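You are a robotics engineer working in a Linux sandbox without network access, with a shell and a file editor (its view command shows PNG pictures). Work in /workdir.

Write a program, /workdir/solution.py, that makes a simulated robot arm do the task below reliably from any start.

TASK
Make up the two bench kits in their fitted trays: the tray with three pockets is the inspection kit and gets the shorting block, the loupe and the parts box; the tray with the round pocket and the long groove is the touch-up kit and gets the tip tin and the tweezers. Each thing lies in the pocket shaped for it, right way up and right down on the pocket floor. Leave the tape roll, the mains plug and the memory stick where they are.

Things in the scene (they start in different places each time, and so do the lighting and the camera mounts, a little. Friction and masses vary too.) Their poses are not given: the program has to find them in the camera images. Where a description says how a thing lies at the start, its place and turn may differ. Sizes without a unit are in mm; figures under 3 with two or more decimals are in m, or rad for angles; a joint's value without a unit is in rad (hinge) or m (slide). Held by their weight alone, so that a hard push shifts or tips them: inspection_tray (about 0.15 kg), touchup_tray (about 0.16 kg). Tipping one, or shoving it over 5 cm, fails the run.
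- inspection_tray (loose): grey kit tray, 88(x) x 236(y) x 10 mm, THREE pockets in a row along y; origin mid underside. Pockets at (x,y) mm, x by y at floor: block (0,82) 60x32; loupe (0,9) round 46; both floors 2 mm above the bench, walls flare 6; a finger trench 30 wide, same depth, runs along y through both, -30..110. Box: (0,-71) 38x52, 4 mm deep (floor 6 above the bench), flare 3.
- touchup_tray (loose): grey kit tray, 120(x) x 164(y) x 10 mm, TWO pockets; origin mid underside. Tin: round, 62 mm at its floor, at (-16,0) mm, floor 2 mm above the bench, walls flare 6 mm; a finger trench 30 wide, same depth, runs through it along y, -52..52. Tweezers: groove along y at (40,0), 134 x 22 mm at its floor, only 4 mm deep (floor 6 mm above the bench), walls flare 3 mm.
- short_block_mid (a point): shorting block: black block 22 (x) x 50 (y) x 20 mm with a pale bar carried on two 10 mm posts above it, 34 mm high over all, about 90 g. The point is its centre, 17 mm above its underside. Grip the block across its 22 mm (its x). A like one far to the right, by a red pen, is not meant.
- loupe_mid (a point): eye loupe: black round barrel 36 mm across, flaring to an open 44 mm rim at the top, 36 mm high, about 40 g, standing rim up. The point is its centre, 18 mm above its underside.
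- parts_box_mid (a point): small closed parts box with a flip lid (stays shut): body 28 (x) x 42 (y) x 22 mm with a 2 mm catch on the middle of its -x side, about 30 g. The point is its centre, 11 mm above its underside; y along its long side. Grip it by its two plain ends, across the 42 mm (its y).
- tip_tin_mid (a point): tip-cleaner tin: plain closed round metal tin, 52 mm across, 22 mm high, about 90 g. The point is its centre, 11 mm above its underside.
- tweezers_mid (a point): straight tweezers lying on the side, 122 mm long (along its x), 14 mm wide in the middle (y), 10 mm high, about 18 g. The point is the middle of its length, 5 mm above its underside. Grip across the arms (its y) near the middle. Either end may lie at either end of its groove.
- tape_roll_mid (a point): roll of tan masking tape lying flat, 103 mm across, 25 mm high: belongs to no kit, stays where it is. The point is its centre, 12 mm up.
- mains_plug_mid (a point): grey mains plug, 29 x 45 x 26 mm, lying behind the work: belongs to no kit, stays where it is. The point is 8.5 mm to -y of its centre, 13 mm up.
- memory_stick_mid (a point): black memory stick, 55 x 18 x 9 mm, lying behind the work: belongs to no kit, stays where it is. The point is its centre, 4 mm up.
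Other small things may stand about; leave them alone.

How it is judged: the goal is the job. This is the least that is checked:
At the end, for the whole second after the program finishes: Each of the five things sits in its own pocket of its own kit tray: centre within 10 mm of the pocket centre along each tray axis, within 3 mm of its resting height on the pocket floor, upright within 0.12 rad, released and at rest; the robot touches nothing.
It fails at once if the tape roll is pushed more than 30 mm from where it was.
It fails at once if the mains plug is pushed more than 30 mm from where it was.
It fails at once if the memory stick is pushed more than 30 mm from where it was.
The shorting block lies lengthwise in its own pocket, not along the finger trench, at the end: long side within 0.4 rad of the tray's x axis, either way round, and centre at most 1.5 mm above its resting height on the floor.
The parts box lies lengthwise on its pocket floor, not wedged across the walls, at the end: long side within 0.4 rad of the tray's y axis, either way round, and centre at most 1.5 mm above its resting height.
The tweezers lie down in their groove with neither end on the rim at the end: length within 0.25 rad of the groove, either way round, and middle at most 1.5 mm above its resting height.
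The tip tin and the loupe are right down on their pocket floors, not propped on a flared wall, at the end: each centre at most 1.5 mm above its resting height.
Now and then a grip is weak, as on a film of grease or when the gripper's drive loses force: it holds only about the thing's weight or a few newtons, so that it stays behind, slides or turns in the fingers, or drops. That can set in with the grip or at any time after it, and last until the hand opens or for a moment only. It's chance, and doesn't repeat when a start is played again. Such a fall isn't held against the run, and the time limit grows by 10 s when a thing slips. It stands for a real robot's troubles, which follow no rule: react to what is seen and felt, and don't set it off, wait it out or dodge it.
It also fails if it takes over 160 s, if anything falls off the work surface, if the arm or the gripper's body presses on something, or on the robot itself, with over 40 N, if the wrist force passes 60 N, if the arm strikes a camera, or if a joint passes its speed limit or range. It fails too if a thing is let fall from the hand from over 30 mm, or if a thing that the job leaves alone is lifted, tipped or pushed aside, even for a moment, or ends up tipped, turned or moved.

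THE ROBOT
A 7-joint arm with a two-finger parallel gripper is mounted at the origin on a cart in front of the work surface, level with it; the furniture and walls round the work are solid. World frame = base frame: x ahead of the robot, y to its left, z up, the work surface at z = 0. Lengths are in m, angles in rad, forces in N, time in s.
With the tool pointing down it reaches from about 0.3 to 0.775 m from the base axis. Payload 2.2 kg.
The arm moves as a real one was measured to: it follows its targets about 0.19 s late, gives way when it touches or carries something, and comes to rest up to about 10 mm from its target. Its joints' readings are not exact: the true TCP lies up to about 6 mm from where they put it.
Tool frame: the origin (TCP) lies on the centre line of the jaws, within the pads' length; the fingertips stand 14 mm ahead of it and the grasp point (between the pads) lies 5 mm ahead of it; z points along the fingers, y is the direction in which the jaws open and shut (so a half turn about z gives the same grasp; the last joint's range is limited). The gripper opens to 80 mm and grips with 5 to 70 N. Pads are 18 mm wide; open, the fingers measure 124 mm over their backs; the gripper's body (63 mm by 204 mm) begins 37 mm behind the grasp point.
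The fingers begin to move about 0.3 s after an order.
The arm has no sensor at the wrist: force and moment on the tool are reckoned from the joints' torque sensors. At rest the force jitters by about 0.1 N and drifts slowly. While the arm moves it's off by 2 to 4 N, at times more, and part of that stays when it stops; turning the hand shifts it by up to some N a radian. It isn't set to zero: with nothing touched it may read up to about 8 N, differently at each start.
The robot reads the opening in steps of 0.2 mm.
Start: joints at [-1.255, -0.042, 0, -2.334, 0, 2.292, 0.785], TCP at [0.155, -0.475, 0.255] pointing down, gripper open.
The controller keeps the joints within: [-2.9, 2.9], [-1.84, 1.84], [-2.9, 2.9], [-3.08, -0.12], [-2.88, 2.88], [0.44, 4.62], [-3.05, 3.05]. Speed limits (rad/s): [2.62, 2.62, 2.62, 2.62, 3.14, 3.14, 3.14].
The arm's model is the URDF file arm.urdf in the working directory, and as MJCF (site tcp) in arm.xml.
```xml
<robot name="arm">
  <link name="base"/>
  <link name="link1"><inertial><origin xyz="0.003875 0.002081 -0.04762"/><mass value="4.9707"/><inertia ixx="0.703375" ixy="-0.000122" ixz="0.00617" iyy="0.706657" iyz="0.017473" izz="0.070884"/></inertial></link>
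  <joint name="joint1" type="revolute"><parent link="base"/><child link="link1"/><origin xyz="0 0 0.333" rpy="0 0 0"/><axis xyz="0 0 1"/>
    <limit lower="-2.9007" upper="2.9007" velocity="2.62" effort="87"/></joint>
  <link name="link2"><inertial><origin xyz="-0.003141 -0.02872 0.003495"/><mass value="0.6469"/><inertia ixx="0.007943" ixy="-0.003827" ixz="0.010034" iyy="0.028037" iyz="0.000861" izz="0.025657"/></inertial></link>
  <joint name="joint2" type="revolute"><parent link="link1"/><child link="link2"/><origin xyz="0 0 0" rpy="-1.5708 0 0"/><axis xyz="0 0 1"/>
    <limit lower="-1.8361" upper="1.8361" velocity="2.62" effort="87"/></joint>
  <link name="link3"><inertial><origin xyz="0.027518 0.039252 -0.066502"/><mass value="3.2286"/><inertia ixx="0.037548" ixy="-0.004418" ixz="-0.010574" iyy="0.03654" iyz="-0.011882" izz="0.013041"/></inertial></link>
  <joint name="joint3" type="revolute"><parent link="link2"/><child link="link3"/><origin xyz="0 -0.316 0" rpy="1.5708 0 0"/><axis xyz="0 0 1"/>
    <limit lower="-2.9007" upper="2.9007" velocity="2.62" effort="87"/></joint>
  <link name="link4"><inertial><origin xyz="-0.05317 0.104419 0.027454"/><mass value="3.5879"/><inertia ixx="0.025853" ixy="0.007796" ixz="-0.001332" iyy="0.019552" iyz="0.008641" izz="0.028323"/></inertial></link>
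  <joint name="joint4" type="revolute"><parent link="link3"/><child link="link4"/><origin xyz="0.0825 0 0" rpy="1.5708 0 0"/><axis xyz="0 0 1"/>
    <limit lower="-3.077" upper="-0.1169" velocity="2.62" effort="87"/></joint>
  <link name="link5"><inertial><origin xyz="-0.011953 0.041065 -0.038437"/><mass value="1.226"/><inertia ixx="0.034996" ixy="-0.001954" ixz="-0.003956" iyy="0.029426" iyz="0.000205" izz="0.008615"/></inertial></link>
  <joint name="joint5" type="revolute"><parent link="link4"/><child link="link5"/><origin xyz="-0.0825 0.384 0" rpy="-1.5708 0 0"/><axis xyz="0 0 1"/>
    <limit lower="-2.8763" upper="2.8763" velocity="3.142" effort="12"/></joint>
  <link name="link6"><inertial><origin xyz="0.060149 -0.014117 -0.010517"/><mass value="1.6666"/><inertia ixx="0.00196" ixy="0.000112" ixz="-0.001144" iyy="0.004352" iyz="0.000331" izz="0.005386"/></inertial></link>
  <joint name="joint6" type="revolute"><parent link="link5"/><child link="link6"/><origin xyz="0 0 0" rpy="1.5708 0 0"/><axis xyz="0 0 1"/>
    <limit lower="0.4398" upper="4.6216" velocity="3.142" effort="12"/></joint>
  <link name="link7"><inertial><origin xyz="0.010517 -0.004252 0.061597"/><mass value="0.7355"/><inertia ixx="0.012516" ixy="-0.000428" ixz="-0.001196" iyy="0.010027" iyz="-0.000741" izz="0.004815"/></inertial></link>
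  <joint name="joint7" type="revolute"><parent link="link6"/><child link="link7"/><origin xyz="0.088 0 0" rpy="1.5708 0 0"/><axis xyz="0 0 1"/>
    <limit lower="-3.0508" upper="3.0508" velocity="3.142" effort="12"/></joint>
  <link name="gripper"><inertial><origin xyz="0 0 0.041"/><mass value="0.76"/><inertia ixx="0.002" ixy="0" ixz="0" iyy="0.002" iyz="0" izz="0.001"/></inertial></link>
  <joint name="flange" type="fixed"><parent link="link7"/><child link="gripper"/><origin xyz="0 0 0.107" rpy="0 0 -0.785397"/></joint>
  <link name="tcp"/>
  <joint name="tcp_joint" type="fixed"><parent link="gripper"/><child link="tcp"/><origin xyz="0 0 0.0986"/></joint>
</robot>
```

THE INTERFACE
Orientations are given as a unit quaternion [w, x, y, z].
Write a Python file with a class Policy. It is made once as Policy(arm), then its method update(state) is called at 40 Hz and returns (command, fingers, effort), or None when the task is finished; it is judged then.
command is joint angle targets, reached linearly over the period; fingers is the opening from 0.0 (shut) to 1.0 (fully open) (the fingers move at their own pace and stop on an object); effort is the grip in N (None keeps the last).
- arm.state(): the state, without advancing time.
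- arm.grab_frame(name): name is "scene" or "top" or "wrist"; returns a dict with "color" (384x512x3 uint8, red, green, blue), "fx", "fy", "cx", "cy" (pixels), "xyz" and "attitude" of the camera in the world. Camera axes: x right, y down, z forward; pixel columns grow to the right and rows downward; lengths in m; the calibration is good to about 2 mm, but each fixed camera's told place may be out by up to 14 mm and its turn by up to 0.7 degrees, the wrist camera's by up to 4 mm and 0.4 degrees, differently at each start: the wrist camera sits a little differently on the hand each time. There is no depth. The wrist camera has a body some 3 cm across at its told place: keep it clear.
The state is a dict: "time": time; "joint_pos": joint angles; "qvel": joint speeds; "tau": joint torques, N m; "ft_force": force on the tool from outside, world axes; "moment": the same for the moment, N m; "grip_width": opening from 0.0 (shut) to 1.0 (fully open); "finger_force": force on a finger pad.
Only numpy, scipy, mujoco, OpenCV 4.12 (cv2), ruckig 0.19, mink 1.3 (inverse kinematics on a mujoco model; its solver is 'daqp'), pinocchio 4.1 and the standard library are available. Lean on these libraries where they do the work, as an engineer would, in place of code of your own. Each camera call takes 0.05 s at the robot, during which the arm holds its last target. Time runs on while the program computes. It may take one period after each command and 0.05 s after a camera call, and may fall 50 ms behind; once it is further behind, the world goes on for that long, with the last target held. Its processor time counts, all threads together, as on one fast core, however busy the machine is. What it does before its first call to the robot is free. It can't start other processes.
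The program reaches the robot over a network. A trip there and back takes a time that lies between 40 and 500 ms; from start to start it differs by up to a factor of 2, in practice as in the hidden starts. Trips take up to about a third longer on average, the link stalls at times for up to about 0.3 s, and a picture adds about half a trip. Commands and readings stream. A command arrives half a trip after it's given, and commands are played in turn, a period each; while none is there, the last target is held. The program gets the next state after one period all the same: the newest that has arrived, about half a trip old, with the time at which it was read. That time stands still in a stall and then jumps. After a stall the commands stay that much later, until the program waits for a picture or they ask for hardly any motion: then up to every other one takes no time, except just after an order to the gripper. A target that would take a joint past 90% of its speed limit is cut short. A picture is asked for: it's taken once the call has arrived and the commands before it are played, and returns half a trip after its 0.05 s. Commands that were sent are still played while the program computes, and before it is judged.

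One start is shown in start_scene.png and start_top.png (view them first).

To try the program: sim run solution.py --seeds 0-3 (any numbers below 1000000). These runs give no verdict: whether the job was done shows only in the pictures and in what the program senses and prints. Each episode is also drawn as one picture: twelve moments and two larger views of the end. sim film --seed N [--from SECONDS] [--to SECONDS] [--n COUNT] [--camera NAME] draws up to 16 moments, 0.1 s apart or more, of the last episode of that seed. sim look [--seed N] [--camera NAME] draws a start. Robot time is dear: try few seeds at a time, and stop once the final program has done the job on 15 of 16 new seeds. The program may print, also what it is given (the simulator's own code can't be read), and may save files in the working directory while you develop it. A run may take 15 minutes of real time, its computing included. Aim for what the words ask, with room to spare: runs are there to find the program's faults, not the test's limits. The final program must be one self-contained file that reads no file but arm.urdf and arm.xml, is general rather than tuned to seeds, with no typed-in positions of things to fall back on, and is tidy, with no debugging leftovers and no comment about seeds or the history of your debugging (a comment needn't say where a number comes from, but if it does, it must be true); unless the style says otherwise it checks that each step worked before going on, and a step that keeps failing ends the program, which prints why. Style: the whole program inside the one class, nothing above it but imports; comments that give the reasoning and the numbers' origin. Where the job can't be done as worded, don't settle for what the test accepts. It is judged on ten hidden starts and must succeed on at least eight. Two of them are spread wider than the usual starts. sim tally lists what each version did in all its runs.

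View /workdir/start_scene.png

View /workdir/start_top.png

```bash
cd /workdir; ls -la; cat arm.xml; sim --help; nproc; python -V
```

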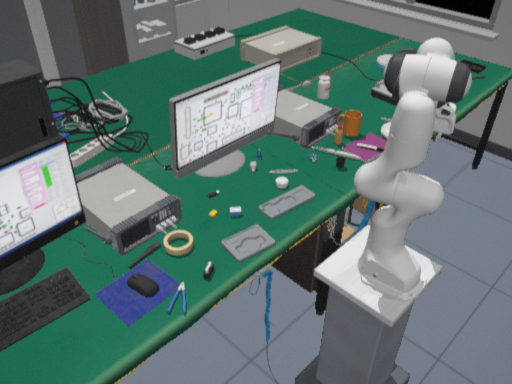

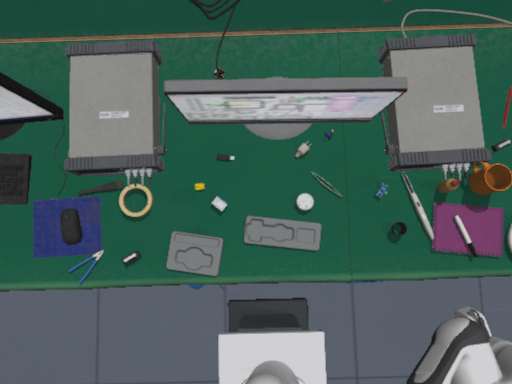

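```text
total 556
drwxr-xr-x  3 agent agent   4096 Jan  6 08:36 .
drwxr-xr-x 23 root  root    4096 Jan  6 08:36 ..
-rw-r--r--  1 agent agent   3568 Jan  1  1970 arm.urdf
-rw-r--r--  1 agent agent   2538 Jan  1  1970 arm.xml
drwxr-xr-x  2 agent agent   4096 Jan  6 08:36 pics
-rw-r--r--  1 agent agent 308023 Jan  1  1970 start_scene.png
-rw-r--r--  1 agent agent 236010 Jan  1  1970 start_top.png
<mujoco model="arm">
  <compiler angle="radian" eulerseq="XYZ"/>
  <worldbody>
    <body name="link1" pos="0 0 0.333" euler="0 0 0">
      <joint name="joint1" axis="0 0 1" range="-2.9007 2.9007" armature="0.175"/>
      <inertial pos="0.003875 0.002081 -0.04762" mass="4.9707" fullinertia="0.703375 0.706657 0.070884 -0.000122 0.00617 0.017473"/>
      <body name="link2" pos="0 0 0" euler="-1.5708 0 0">
        <joint name="joint2" axis="0 0 1" range="-1.8361 1.8361" armature="0.14"/>
        <inertial pos="-0.003141 -0.02872 0.003495" mass="0.6469" fullinertia="0.007943 0.028037 0.025657 -0.003827 0.010034 0.000861"/>
        <body name="link3" pos="0 -0.316 0" euler="1.5708 0 0">
          <joint name="joint3" axis="0 0 1" range="-2.9007 2.9007" armature="0.111"/>
          <inertial pos="0.027518 0.039252 -0.066502" mass="3.2286" fullinertia="0.037548 0.03654 0.013041 -0.004418 -0.010574 -0.011882"/>
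          <body name="link4" pos="0.0825 0 0" euler="1.5708 0 0">
            <joint name="joint4" axis="0 0 1" range="-3.077 -0.1169" armature="0.136"/>
            <inertial pos="-0.05317 0.104419 0.027454" mass="3.5879" fullinertia="0.025853 0.019552 0.028323 0.007796 -0.001332 0.008641"/>
            <body name="link5" pos="-0.0825 0.384 0" euler="-1.5708 0 0">
              <joint name="joint5" axis="0 0 1" range="-2.8763 2.8763" armature="0.0451"/>
              <inertial pos="-0.011953 0.041065 -0.038437" mass="1.226" fullinertia="0.034996 0.029426 0.008615 -0.001954 -0.003956 0.000205"/>
              <body name="link6" pos="0 0 0" euler="1.5708 0 0">
                <joint name="joint6" axis="0 0 1" range="0.4398 4.6216" armature="0.0313"/>
                <inertial pos="0.060149 -0.014117 -0.010517" mass="1.6666" fullinertia="0.00196 0.004352 0.005386 0.000112 -0.001144 0.000331"/>
                <body name="link7" pos="0.088 0 0" euler="1.5708 0 0">
                  <joint name="joint7" axis="0 0 1" range="-3.0508 3.0508" armature="0.0281"/>
                  <inertial pos="0.010517 -0.004252 0.061597" mass="0.7355" fullinertia="0.012516 0.010027 0.004815 -0.000428 -0.001196 -0.000741"/>
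                  <body name="gripper" pos="0 0 0.107" euler="0 0 -0.785397">
                    <inertial pos="0 0 0.041" mass="0.76" diaginertia="0.002 0.002 0.001"/>
                    <site name="tcp" pos="0 0 0.0986"/>
                  </body>
                </body>
              </body>
            </body>
          </body>
        </body>
      </body>
    </body>
  </worldbody>
</mujoco>usage: sim [-h] {run,look,film,tally} ...

positional arguments:
  {run,look,film,tally}

options:
  -h, --help            show this help message and exit
4
Python 3.13.15
```

```bash
cd /workdir; for c in run look film tally; do sim $c --help; done; for s in 0 1 2 3; do sim look --seed $s --camera top; done; sim look --seed 0 --camera wrist; ls pics
```

```text
usage: sim run [-h] [--seeds SEEDS] [--film] program

positional arguments:
  program

options:
  -h, --help     show this help message and exit
  --seeds SEEDS
  --film
usage: sim look [-h] [--seed SEED] [--camera CAMERA]

options:
  -h, --help       show this help message and exit
  --seed SEED
  --camera CAMERA
usage: sim film [-h] [--seed SEED] [--from START] [--to STOP] [--n N]
                [--camera CAMERA]

options:
  -h, --help       show this help message and exit
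  --seed SEED
  --from START
  --to STOP
  --n N
  --camera CAMERA
usage: sim tally [-h] [program]

positional arguments:
  program

options:
  -h, --help  show this help message and exit
picture: /workdir/pics/look_1.png
picture: /workdir/pics/look_2.png
picture: /workdir/pics/look_3.png
picture: /workdir/pics/look_4.png
picture: /workdir/pics/look_5.png
look_1.png
look_2.png
look_3.png
look_4.png
look_5.png
```

```bash
cd /workdir; python -c "
import cv2,numpy as np
ims=[cv2.imread(f'pics/look_{i}.png') for i in range(1,6)]
print([i.shape for i in ims])
cv2.imwrite('m.png',np.vstack([cv2.resize(i[130:300,60:460],None,fx=2.5,fy=2.5,interpolation=cv2.INTER_CUBIC) for i in ims[:4]]))
"
```

View /workdir/m.png

View /workdir/pics/look_5.png

```text
[(384, 512, 3), (384, 512, 3), (384, 512, 3), (384, 512, 3), (384, 512, 3)]
```

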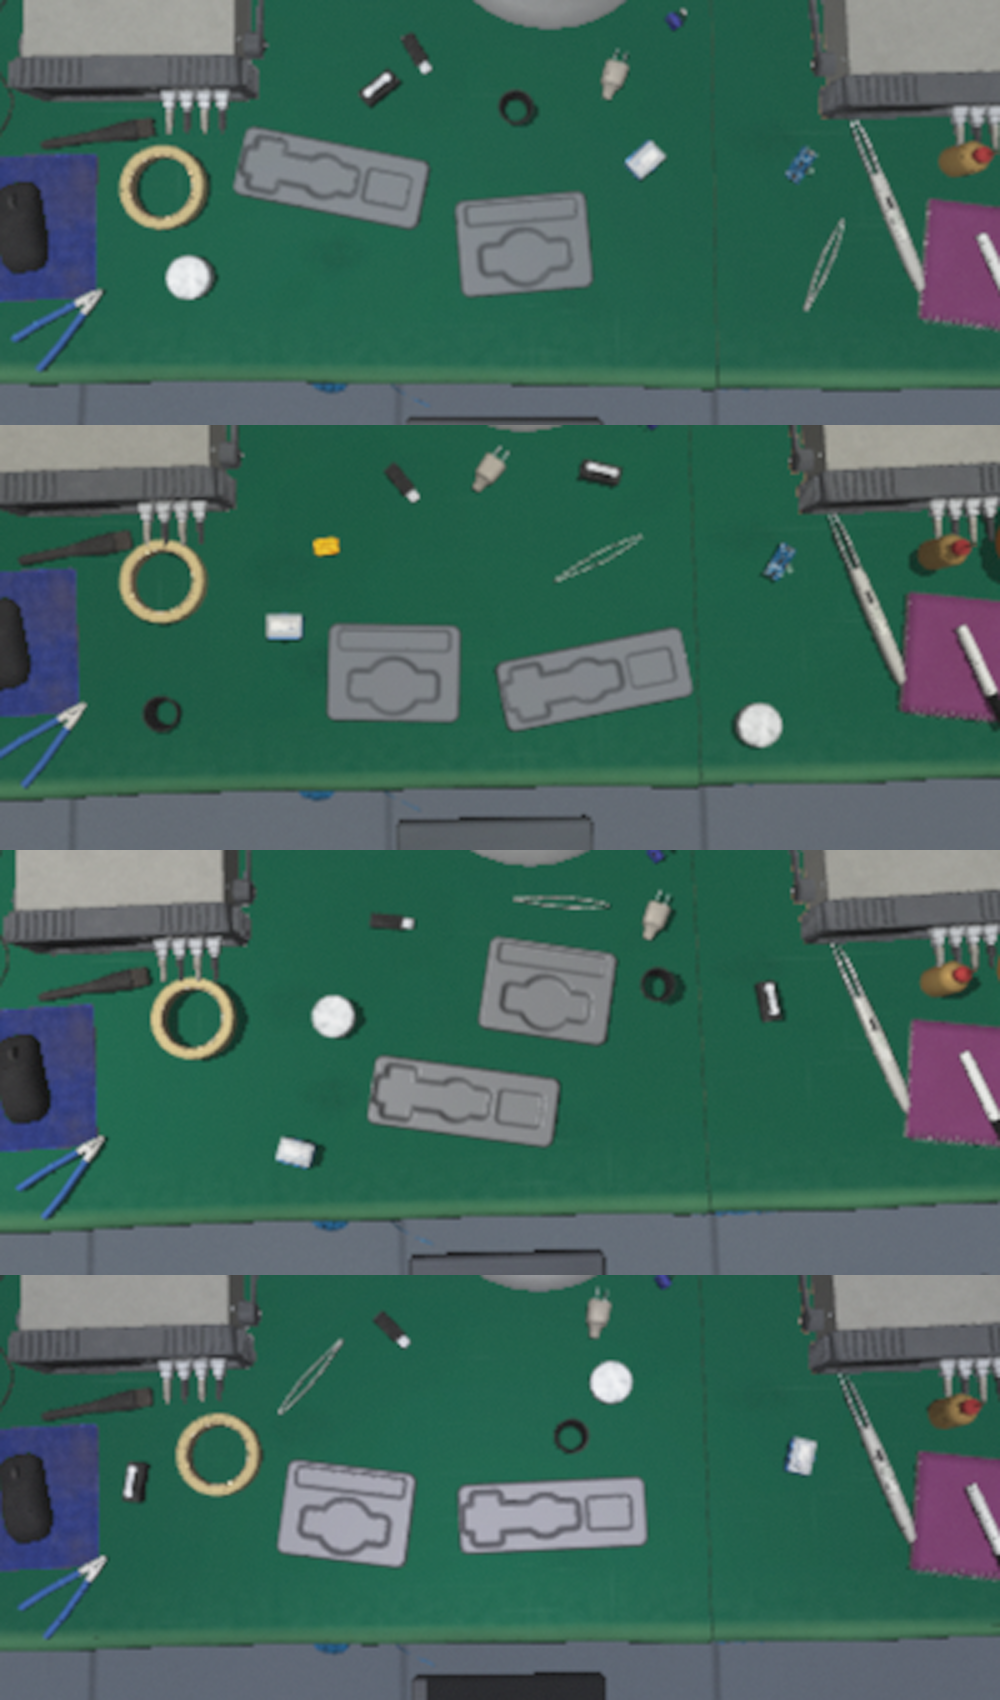

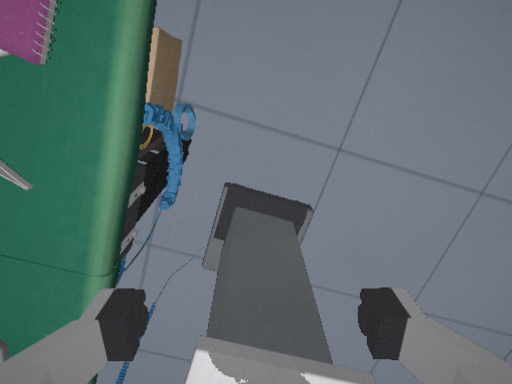

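```bash
cd /workdir; for s in $(seq 4 27); do sim look --seed $s --camera top >/dev/null; done; python -c "
import cv2,numpy as np
ims=[cv2.imread(f'pics/look_{i}.png') for i in range(6,30)]
c=[cv2.resize(i[110:300,50:470],None,fx=1.5,fy=1.5,interpolation=cv2.INTER_CUBIC) for i in ims]
for k in range(2):
  cv2.imwrite(f'm{k}.png',np.vstack([np.hstack(c[k*12+3*r:k*12+3*r+3]) for r in range(4)]))
"
cat > probe0.py <<'E'
import numpy as np, pickle
class Policy:
    def __init__(s,arm):
        s.arm=arm; s.n=0
    def update(s,st):
        s.n+=1
        if s.n==1:
            print(st)
            for c in ['top','scene','wrist']:
                f=s.arm.grab_frame(c); print(c,{k:v for k,v in f.items() if k!='color'}, s.arm.state()['time'])
        if s.n>5: return None
        print(st['time'])
        return st['joint_pos'],1.0,None
E
sim run probe0.py --seeds 0
```

View /workdir/m0.png

View /workdir/m1.png

```text
seed 0: ran (2.1 s)
  peaks (forces smoothed over 0.04 s; joint_speed as a share of its limit): {'wrist_N': 0.09, 'joint_speed': 0.0}
  printed:
    {'time': 0.0, 'joint_pos': array([-1.25511136e+00, -4.28921946e-02,  1.10838366e-03, -2.33355189e+00,
           -2.69979990e-09,  2.29236865e+00,  7.85421405e-01]), 'qvel': array([-0.00078333, -0.00054761, -0.00044606, -0.00012989,  0.00028895,
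            0.00119998,  0.00047327]), 'tau': array([ -1.90074039, -29.06765601,  -1.88606836,  23.50015001,
             0.24051838,   3.2115793 ,   0.22268258]), 'ft_force': array([ 2.42517149,  2.83907086, -4.63920981]), 'moment': array([ 0.47003648, -0.19195202,  0.12705265]), 'finger_force': 0.0, 'grip_width': 0.9991552795031056}
    top {'fx': 433.9672488724981, 'fy': 433.9672488724981, 'cx': 255.9959126136271, 'cy': 190.11029908631534, 'xyz': array([0.44464908, 0.03099466, 1.35555078]), 'attitude': array([ 0.037717  , -0.70502724,  0.70711982, -0.03867277])} 0.15
    scene {'fx': 475.52162690683883, 'fy': 475.52162690683883, 'cx': 255.47493164982663, 'cy': 185.12837525034206, 'xyz': array([-0.45316317,  1.07555219,  1.15298162]), 'attitude': array([ 0.16684467, -0.31373376,  0.83962152, -0.41081587])} 0.3583
    wrist {'fx': 298.0183152189141, 'fy': 298.0183152189141, 'cx': 252.32417000965677, 'cy': 191.81745750692698, 'xyz': array([ 0.17766976, -0.54809948,  0.33446746]), 'attitude': array([-0.02759884, -0.1559859 ,  0.97165212,  0.17549601])} 0.5667
    0.0
    0.5917
    0.6167
    0.6417
    0.6667
seed 0 drawn, picture: /workdir/pics/film_1_0.png
1 run
```

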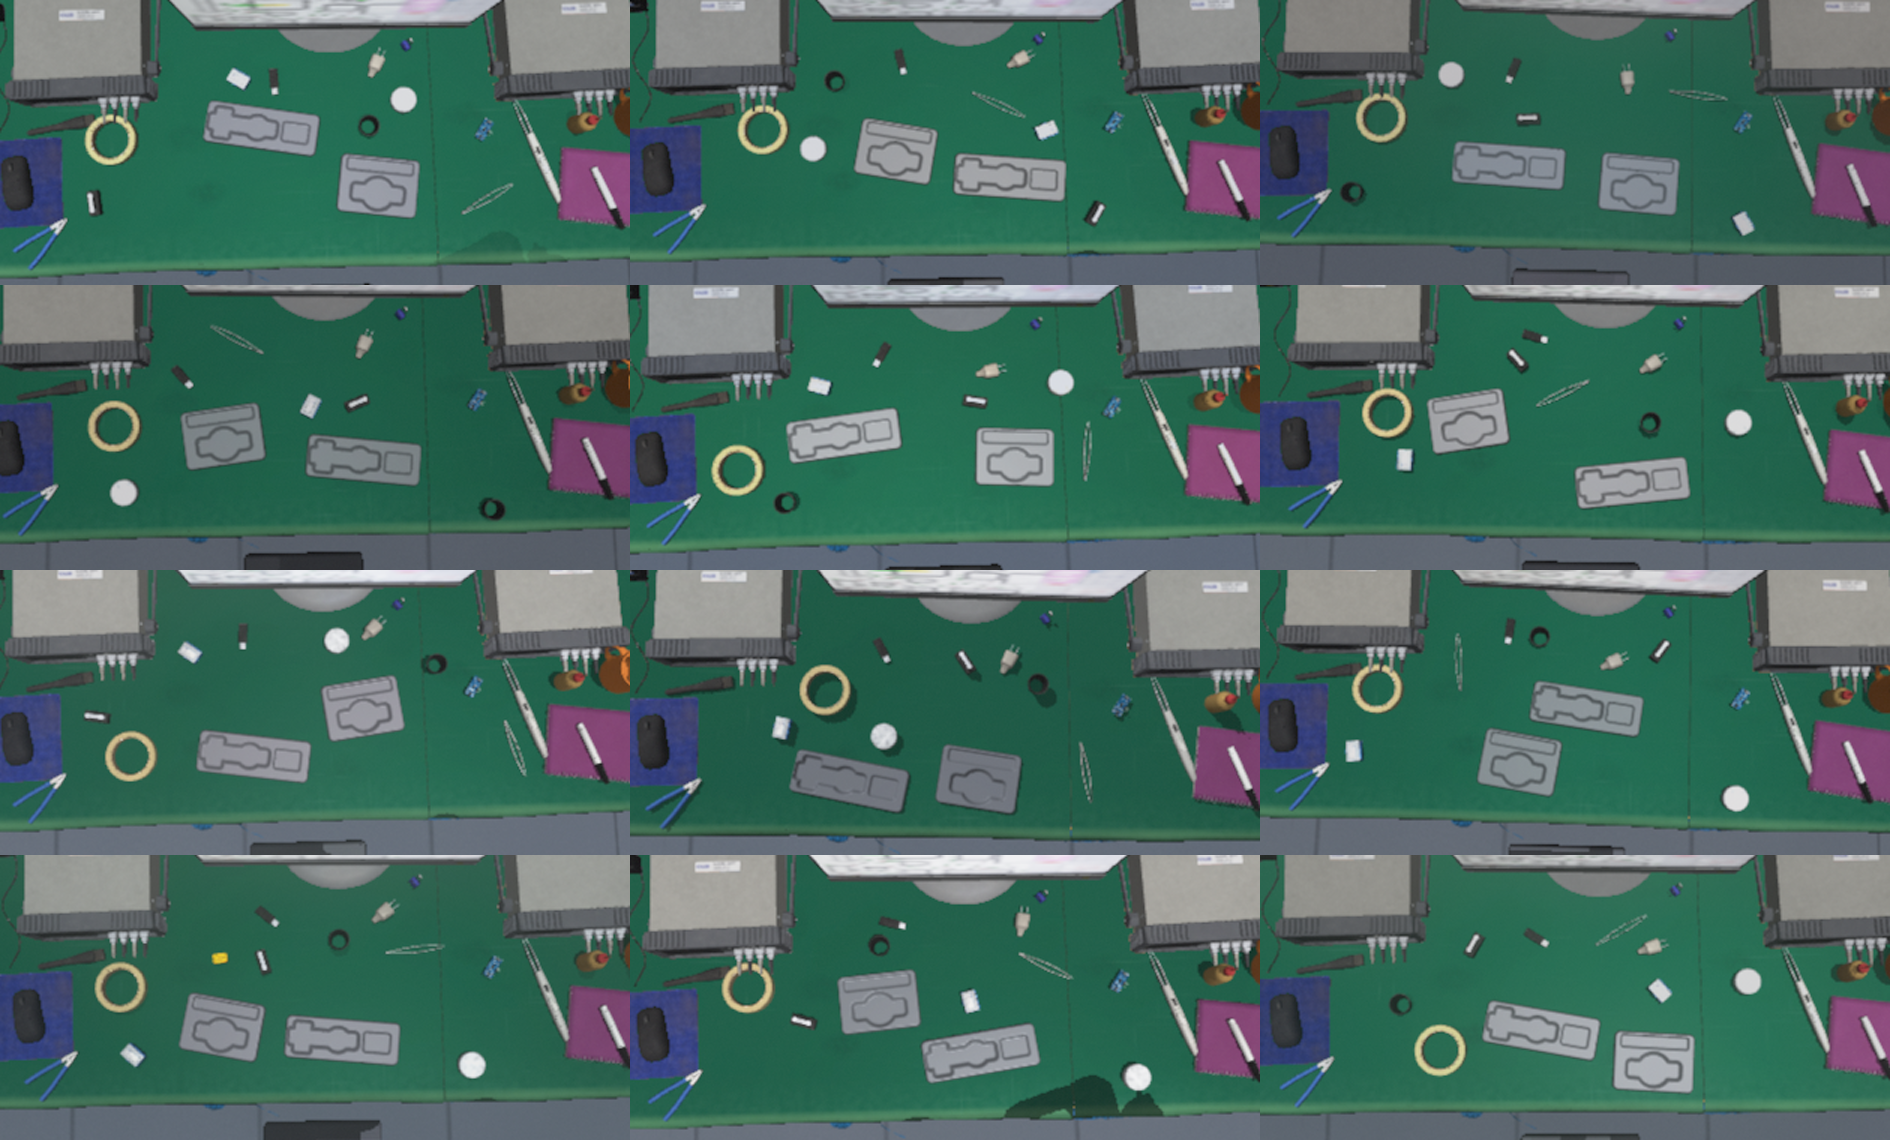

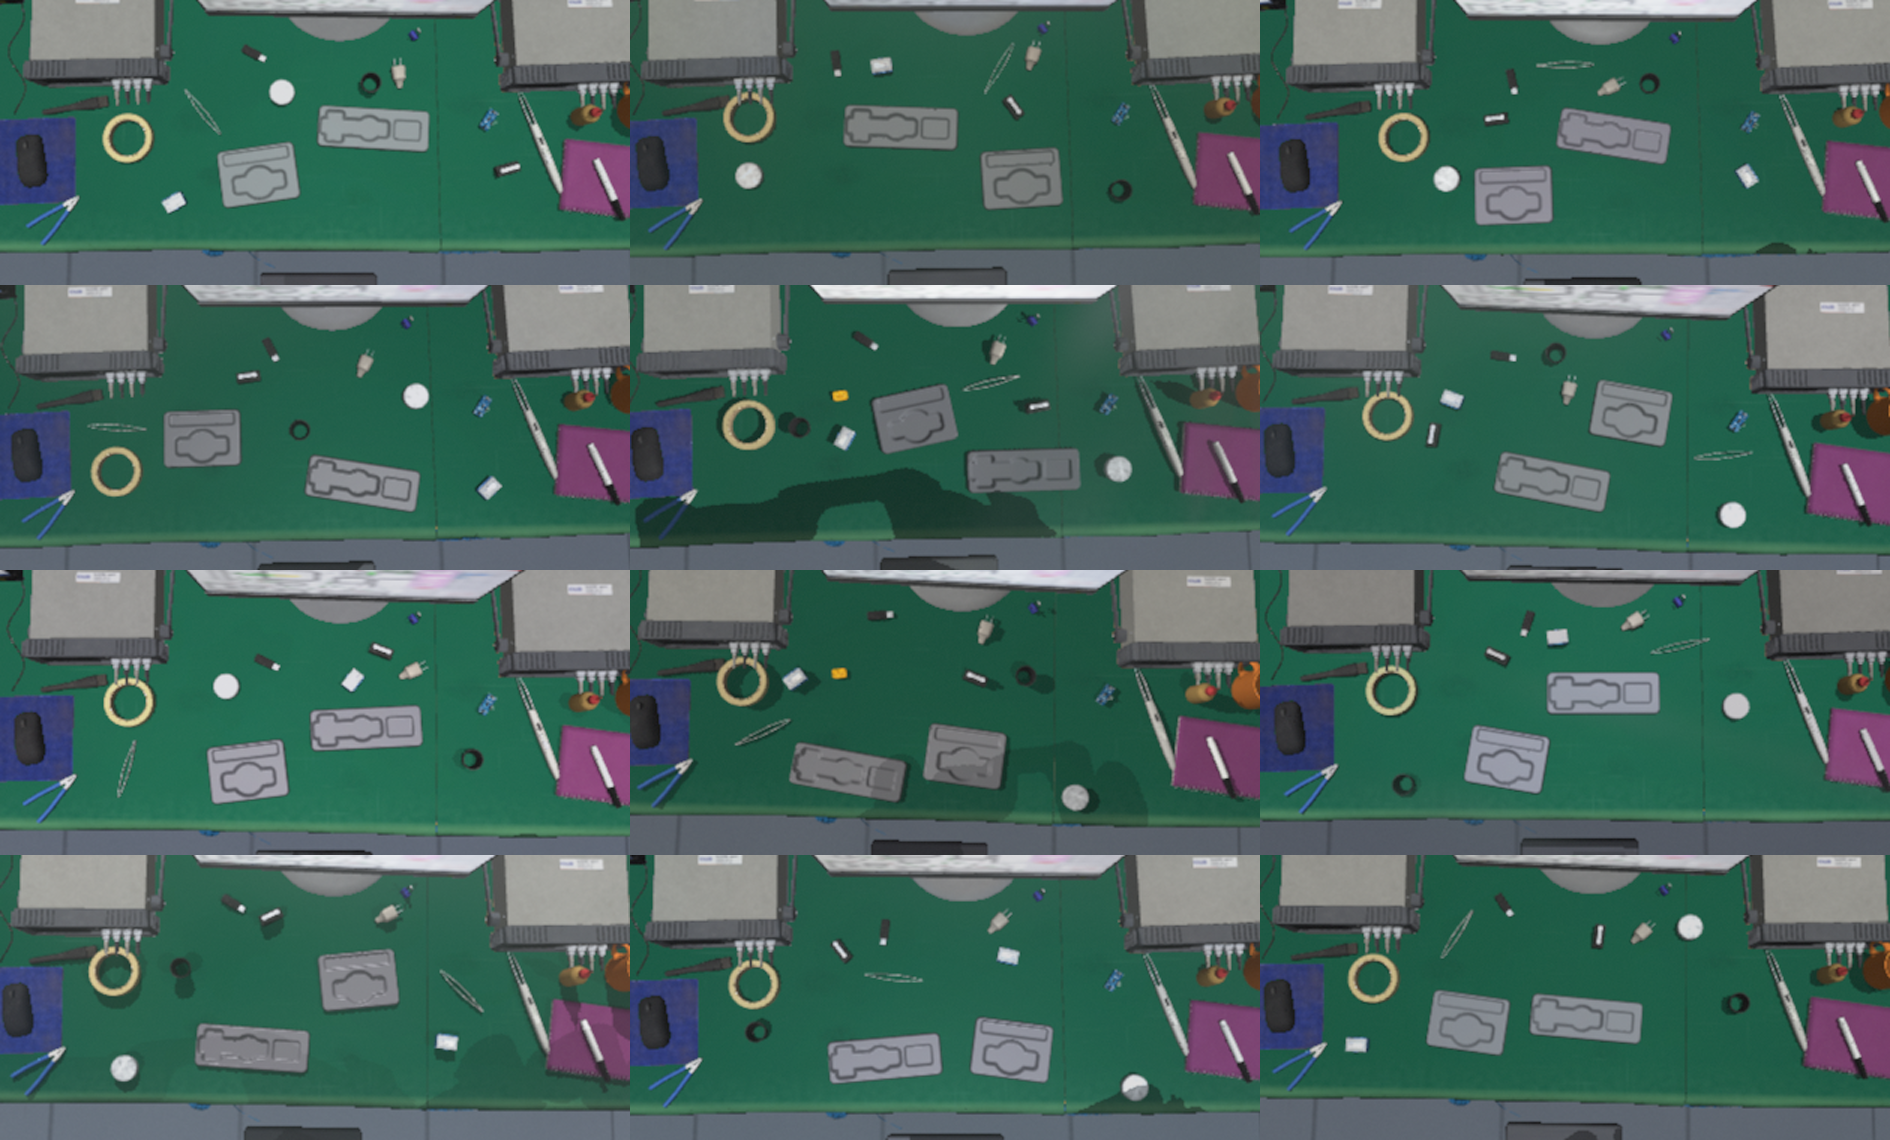

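```bash
cd /workdir; mkdir -p data; cat > probe1.py <<'E'
import numpy as np, pickle, mujoco, mink, ruckig, time, os
from scipy.spatial.transform import Rotation as Rot
class Policy:
    def __init__(s,arm):
        s.m=mujoco.MjModel.from_xml_path('arm.xml'); s.cfg=mink.Configuration(s.m)
        s.task=mink.FrameTask('tcp','site',1.0,1.0); s.post=mink.PostureTask(s.m,cost=np.array([0,0,.05,0,0,0,0]))
        s.post.set_target(np.zeros(7))
        s.arm=arm; s.log=[]; s.fr=[]; s.g=s.run(); s.fing=1.0
    def ik(s,p):
        c,n=np.cos(p[3]),np.sin(p[3])
        R=np.array([[c,n,0],[n,-c,0],[0,0,-1.]])
        s.task.set_target(mink.SE3.from_rotation_and_translation(mink.SO3.from_matrix(R),p[:3]))
        for i in range(2):
            s.cfg.integrate_inplace(mink.solve_ik(s.cfg,[s.task,s.post],1.0,'daqp',damping=1e-6,limits=[]),1.0)
        return s.cfg.q.copy()
    def move(s,p,v=0.4):
        i=ruckig.InputParameter(4); i.current_position=list(s.p); i.target_position=list(p)
        i.max_velocity=[v,v,v,1.5]; i.max_acceleration=[1,1,1,4]; i.max_jerk=[6,6,6,25]
        i.synchronization=ruckig.Synchronization.Phase
        t=ruckig.Trajectory(4); ruckig.Ruckig(4).calculate(i,t)
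        for k in range(1,int(t.duration*40)+2):
            s.p=np.array(t.at_time(min(k/40,t.duration))[0]); s.q=s.ik(s.p); yield
    def hold(s,t):
        for i in range(int(t*40)): yield
    def snap(s,n):
        f=s.arm.grab_frame(n); f['name']=n; f['st']=s.arm.state(); f['p']=s.p.copy(); s.fr.append(f)
    def run(s):
        s.q=s.st['joint_pos'].copy(); s.cfg.update(s.q)
        T=s.cfg.get_transform_frame_to_world('tcp','site'); R=T.rotation().as_matrix()
        s.p=np.r_[T.translation(),np.arctan2(R[1,0],R[0,0])]; print(s.p)
        s.snap('top'); s.snap('scene'); s.snap('wrist')
        for p in [(.42,-.3,.22,0),(.42,-.1,.22,0),(.42,.1,.22,0),(.42,.3,.22,0),(.42,.3,.10,0),(.5,.15,.10,0),(.5,.15,.10,1.57),(.5,.15,.10,-1.57),(.45,-.05,.10,0),(.55,-.05,.10,0),(.55,-.2,.10,0),(.4,-.35,.10,0)]:
            yield from s.move(p); yield from s.hold(1.2); s.snap('wrist')
        for d in [(.002,0,0,0),(.002,0,0,0),(.002,0,0,0),(0,.002,0,0),(0,.002,0,0),(0,.002,0,0),(0,0,.002,0),(0,0,.002,0),(0,0,.002,0),(0,0,-.002,0),(0,0,-.002,0),(0,0,-.002,0)]:
            yield from s.move(s.p+d); yield from s.hold(.7)
        for f in [.6,.3,0]:
            s.fing=f; yield from s.hold(1.5); s.snap('wrist')
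        s.snap('top'); s.snap('scene')
        pickle.dump((s.log,s.fr),open('data/p1_%d.pkl'%len(os.listdir('data')),'wb'))
    def update(s,st):
        s.st=st
        try: next(s.g)
        except StopIteration: return None
        s.log.append((st,s.q.copy(),s.p.copy(),s.fing))
        return s.q,s.fing,20
E
sim run probe1.py --seeds 0; ls data
```

```text
seed 0: ran (50.83 s, 0.07 s of it while the program computed)
  peaks (forces smoothed over 0.04 s; joint_speed as a share of its limit): {'wrist_N': 2.55, 'joint_speed': 0.6}
  printed:
    [ 0.15586717 -0.47544702  0.2556647  -1.25402801]
seed 0 drawn, picture: /workdir/pics/film_2_0.png
1 run
p1_0.pkl
```

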